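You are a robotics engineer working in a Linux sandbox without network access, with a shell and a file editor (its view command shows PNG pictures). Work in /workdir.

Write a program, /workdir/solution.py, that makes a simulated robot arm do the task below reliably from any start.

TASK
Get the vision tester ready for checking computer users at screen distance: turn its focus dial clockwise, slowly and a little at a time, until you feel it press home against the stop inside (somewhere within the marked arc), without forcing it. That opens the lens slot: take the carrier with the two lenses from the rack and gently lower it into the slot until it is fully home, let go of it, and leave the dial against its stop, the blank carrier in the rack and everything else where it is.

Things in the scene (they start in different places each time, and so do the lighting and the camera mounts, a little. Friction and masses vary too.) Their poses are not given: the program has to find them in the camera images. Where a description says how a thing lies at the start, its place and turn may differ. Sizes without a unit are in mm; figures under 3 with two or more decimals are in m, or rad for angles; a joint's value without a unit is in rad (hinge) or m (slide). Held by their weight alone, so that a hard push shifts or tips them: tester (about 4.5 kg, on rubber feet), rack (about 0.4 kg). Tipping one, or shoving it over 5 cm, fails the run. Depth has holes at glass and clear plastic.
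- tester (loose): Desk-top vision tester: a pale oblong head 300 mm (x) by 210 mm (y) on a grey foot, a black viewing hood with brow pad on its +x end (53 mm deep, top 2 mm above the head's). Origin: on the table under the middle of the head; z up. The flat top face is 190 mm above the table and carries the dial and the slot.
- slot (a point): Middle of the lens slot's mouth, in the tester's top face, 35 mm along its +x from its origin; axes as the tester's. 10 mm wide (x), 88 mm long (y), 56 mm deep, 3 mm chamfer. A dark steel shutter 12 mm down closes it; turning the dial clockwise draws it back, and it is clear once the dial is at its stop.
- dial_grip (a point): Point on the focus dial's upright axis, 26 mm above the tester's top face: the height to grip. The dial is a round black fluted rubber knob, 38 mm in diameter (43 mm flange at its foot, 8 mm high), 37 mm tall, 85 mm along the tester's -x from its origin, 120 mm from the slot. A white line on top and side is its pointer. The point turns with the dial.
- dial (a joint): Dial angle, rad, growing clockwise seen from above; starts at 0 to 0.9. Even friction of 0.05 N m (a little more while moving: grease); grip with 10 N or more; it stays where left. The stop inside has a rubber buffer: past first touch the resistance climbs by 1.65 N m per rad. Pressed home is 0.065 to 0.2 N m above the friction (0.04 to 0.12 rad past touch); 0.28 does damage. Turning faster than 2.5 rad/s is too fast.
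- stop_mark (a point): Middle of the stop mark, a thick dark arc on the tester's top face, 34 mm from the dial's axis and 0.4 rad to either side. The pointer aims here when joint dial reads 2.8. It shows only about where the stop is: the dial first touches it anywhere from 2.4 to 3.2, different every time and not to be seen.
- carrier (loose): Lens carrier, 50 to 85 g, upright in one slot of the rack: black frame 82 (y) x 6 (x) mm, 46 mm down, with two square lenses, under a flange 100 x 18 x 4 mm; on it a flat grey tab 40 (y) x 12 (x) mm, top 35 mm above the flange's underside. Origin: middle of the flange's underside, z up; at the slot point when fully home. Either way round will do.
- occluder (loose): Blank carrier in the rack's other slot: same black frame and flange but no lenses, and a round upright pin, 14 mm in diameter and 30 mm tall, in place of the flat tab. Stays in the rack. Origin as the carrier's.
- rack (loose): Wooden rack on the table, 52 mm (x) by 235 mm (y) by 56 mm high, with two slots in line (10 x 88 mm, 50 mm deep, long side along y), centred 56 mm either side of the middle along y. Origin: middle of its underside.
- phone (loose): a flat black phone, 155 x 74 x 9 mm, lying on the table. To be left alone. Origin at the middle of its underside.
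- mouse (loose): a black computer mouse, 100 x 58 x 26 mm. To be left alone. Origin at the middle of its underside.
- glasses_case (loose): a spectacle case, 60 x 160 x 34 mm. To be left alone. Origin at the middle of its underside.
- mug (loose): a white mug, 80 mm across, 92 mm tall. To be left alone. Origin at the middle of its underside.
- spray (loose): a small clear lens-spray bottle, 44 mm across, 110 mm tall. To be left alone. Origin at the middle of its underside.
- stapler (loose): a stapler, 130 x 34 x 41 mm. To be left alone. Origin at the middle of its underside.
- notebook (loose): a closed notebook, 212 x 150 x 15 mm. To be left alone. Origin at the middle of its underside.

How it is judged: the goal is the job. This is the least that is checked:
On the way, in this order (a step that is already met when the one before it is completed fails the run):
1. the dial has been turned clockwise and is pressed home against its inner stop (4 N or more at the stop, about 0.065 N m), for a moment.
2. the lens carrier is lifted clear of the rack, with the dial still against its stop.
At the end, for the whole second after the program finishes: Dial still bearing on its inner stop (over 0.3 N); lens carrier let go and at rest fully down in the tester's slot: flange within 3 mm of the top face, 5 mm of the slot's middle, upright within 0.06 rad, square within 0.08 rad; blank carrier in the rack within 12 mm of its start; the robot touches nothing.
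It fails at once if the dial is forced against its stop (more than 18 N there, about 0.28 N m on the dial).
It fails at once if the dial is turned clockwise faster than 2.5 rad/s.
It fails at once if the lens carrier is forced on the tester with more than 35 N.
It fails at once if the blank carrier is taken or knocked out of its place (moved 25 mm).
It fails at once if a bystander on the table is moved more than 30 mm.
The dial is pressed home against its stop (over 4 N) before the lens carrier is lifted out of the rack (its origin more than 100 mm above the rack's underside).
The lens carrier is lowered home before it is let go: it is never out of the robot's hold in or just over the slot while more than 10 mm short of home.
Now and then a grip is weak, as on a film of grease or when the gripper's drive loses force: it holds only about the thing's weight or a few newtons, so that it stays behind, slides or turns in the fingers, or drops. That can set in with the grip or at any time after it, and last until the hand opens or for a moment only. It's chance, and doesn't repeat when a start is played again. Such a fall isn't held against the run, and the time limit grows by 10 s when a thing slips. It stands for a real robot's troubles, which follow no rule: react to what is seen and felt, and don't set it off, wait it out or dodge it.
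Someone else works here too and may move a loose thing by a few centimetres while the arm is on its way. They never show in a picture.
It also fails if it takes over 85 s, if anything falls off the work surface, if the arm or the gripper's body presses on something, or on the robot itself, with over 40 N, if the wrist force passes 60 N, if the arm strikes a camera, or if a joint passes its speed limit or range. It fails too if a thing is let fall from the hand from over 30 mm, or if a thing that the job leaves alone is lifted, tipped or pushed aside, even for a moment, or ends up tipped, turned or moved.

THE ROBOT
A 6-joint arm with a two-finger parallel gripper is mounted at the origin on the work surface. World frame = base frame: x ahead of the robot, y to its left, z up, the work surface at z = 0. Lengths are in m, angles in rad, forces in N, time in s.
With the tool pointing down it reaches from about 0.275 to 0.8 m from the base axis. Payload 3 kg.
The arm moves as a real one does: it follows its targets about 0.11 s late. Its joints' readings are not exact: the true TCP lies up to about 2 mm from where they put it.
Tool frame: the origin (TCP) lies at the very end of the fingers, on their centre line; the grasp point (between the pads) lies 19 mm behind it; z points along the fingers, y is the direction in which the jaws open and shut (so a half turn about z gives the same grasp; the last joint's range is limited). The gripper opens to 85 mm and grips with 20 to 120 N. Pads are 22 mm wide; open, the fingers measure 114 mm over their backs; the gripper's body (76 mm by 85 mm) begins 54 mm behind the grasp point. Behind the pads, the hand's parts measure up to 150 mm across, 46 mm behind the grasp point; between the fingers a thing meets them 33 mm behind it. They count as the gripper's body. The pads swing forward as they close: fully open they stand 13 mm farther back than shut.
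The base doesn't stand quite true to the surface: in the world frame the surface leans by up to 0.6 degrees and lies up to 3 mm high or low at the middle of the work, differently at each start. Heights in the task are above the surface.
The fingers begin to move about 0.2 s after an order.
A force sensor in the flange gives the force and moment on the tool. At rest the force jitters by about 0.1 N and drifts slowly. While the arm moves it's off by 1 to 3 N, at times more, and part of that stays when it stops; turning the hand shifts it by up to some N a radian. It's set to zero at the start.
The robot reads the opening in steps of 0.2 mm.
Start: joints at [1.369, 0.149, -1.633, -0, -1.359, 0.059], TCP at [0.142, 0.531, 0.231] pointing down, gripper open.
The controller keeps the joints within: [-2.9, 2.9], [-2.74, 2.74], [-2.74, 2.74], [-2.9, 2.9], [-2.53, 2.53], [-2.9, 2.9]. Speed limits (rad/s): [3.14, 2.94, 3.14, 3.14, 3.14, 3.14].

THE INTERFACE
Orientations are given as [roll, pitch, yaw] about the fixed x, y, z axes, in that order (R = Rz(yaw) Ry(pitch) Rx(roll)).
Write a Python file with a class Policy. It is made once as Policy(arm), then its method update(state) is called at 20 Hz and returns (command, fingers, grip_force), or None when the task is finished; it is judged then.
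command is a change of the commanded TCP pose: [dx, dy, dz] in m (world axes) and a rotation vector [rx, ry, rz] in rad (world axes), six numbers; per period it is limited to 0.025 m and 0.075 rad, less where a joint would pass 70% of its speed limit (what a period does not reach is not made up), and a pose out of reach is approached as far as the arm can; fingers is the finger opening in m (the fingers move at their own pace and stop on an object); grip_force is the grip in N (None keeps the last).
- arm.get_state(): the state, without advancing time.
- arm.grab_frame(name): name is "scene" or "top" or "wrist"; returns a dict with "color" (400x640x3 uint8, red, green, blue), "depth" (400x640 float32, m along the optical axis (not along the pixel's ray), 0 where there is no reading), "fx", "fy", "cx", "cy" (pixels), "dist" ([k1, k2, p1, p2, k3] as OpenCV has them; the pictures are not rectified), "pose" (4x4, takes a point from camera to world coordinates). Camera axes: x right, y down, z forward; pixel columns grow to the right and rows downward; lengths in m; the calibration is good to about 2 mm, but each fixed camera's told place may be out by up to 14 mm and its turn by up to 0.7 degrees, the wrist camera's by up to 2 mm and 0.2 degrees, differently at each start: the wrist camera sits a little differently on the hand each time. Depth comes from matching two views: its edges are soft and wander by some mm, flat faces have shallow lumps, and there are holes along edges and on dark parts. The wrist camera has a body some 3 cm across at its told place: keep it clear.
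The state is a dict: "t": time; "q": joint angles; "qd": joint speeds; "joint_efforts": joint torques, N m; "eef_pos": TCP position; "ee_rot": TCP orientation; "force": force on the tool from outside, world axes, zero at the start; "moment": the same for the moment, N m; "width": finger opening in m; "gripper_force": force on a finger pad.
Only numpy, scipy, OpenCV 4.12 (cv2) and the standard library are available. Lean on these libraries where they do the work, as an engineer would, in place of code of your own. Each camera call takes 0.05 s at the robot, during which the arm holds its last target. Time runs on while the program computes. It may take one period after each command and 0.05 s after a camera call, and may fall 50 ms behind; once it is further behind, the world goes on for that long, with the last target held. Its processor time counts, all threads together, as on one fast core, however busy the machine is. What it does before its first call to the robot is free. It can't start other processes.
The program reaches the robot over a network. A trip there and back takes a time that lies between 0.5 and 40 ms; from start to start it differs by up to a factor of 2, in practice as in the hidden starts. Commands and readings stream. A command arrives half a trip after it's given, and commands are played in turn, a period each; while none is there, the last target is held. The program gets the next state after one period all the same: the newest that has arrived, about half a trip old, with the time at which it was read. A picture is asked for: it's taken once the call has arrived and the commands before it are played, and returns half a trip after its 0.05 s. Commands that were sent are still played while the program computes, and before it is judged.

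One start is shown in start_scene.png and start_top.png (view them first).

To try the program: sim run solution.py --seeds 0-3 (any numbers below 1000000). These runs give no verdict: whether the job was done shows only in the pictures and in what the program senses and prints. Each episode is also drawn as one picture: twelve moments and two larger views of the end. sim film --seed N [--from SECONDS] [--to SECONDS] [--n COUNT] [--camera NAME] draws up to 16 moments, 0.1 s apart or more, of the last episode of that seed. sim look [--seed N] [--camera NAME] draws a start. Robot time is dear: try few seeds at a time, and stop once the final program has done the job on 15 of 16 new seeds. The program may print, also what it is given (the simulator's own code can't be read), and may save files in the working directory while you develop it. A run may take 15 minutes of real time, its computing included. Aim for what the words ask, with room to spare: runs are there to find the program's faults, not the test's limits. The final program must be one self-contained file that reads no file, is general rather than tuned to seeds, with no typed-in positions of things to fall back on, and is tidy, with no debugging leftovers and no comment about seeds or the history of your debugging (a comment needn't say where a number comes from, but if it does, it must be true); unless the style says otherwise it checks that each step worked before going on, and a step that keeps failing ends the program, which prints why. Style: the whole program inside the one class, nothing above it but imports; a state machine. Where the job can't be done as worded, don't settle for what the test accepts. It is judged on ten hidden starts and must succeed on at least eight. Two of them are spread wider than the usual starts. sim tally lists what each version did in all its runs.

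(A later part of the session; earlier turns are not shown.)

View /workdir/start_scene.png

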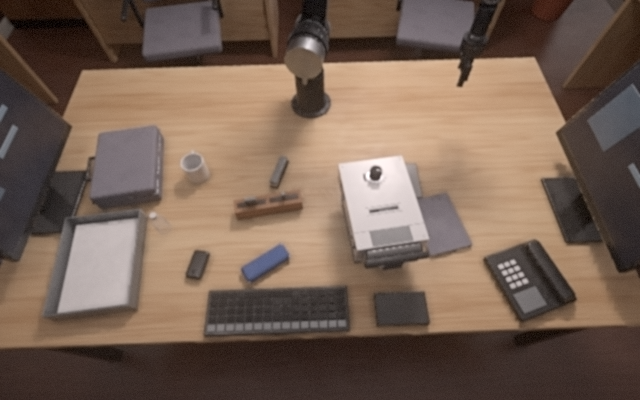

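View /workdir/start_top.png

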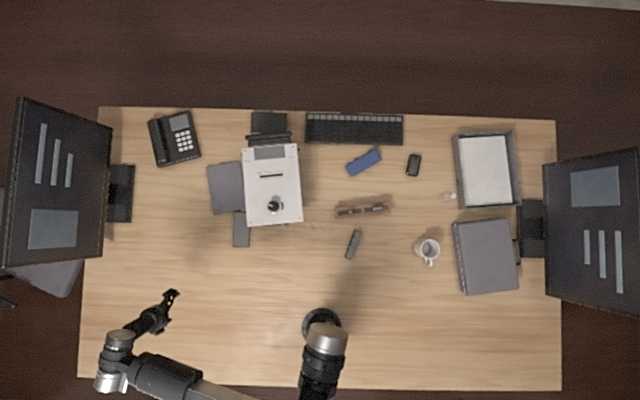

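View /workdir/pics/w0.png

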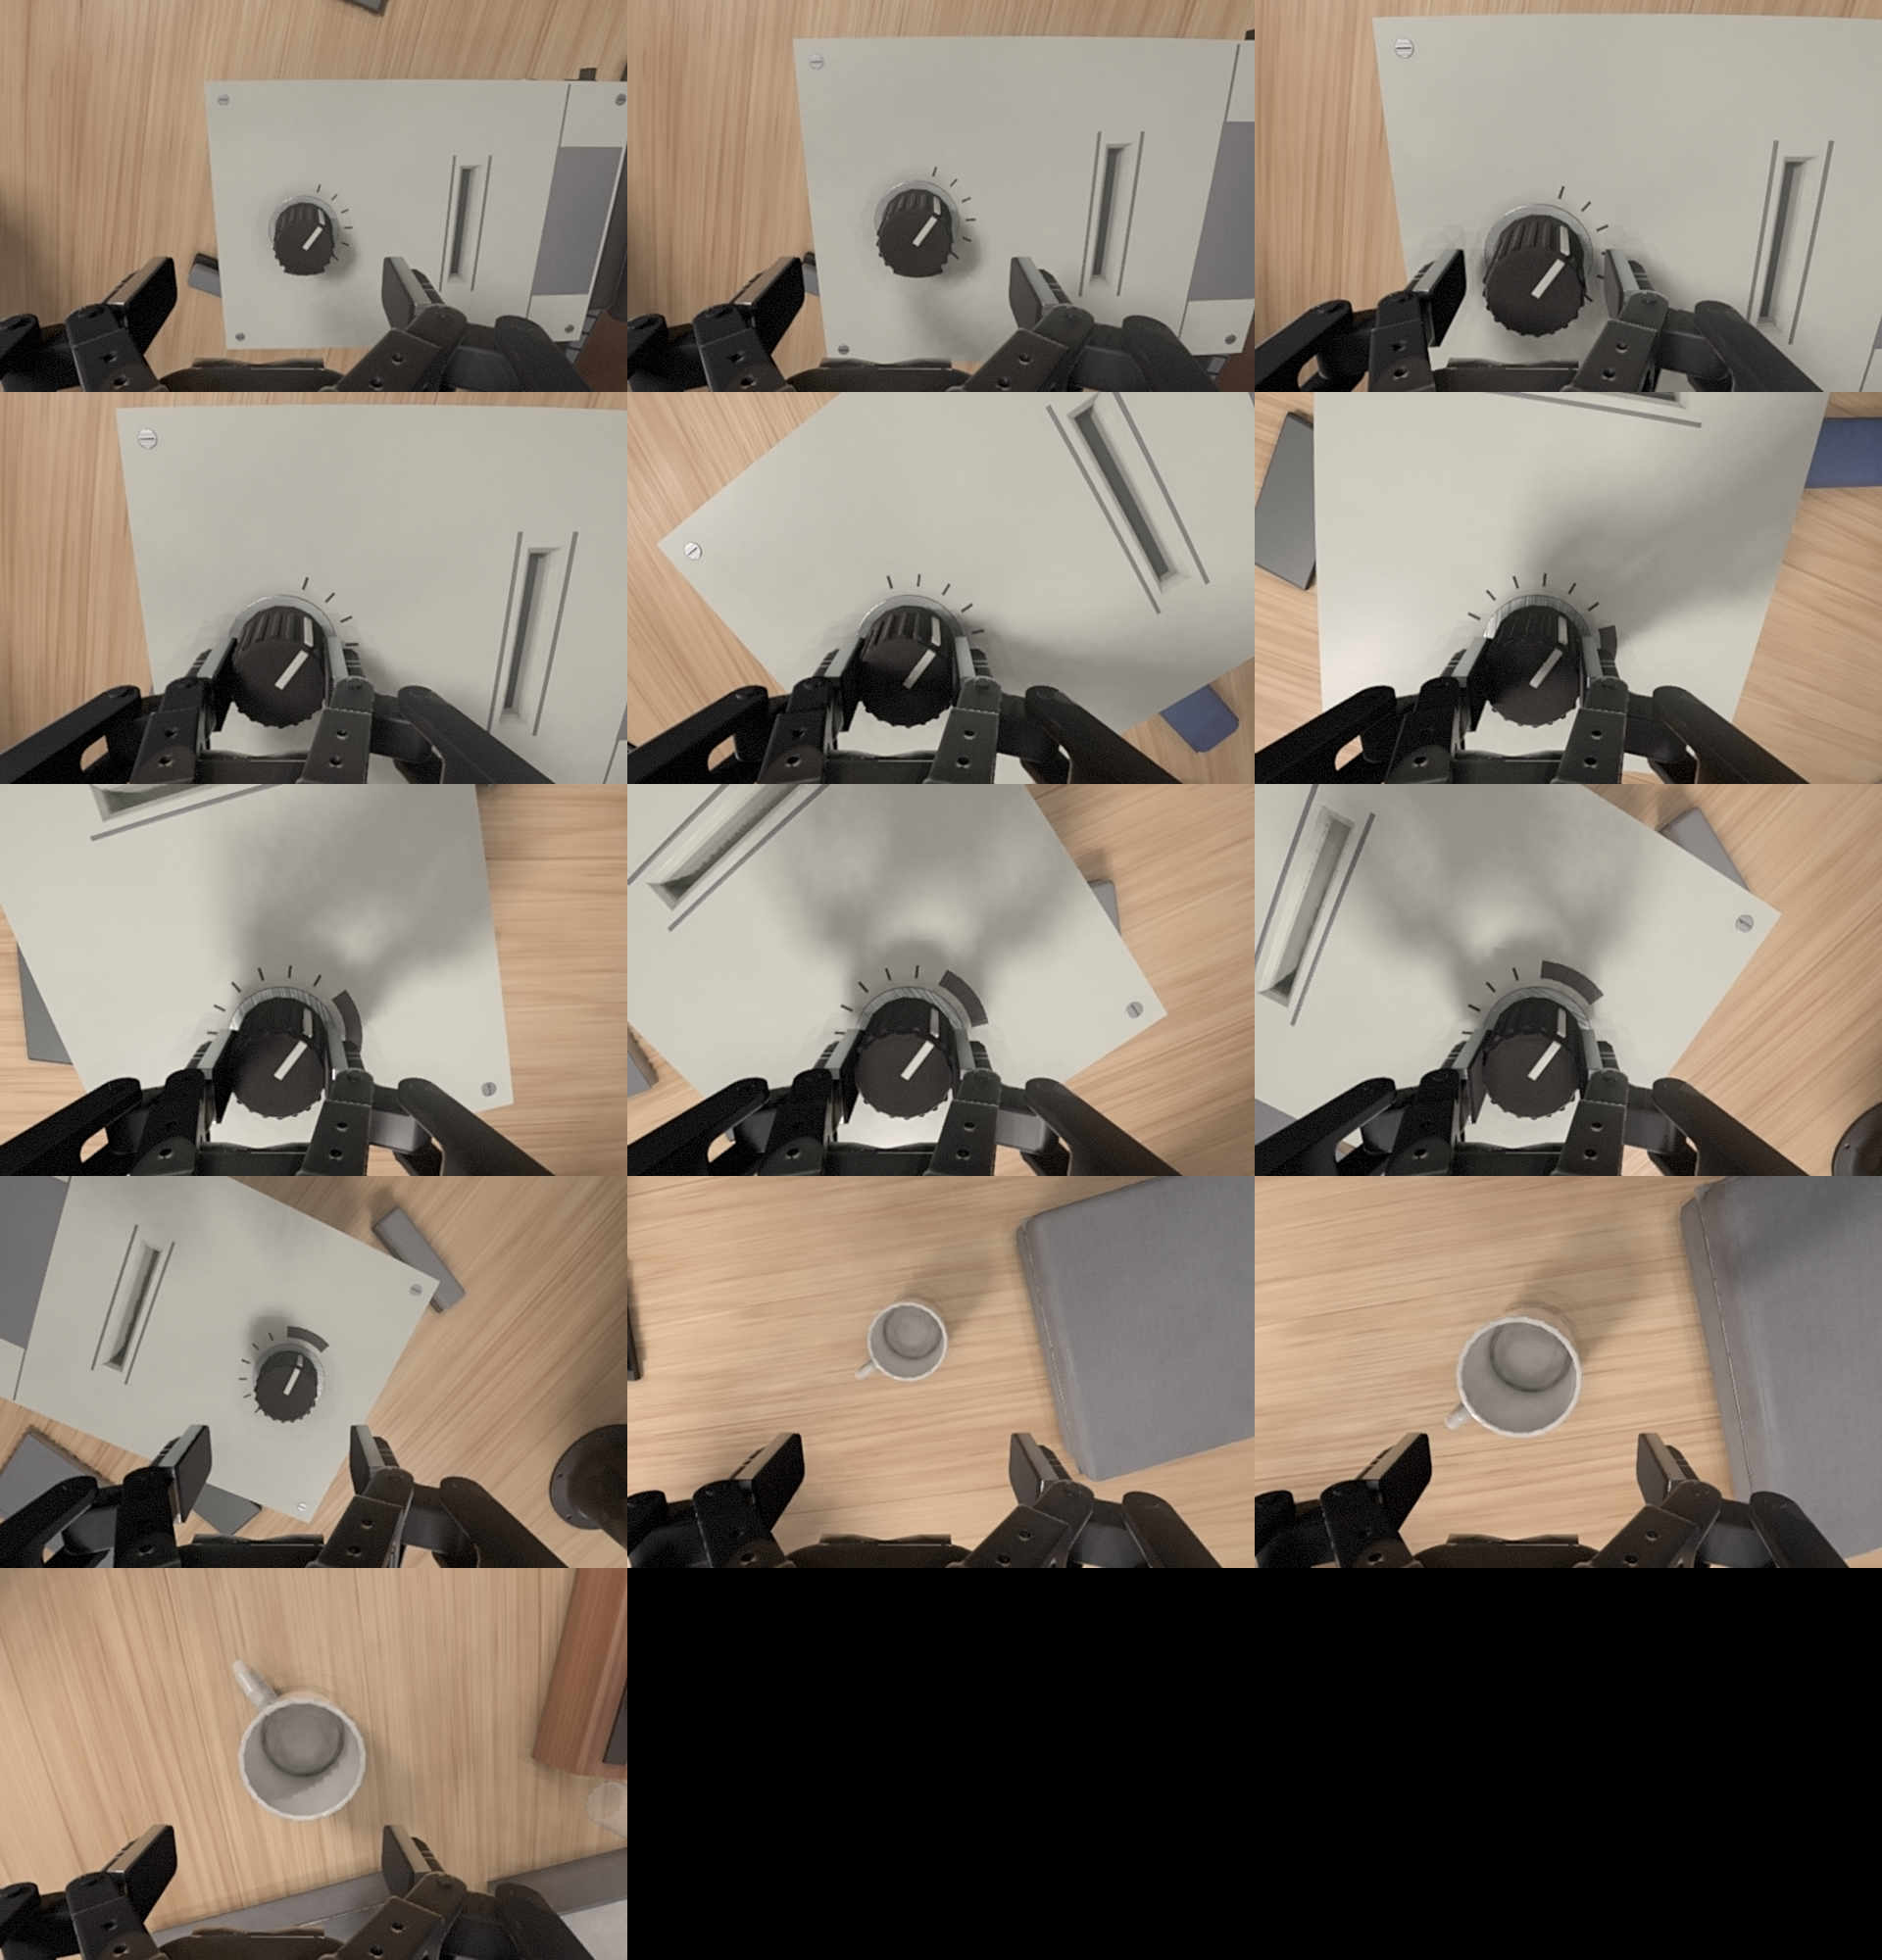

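View /workdir/pics/w1.png

View /workdir/pics/film_10_3.png

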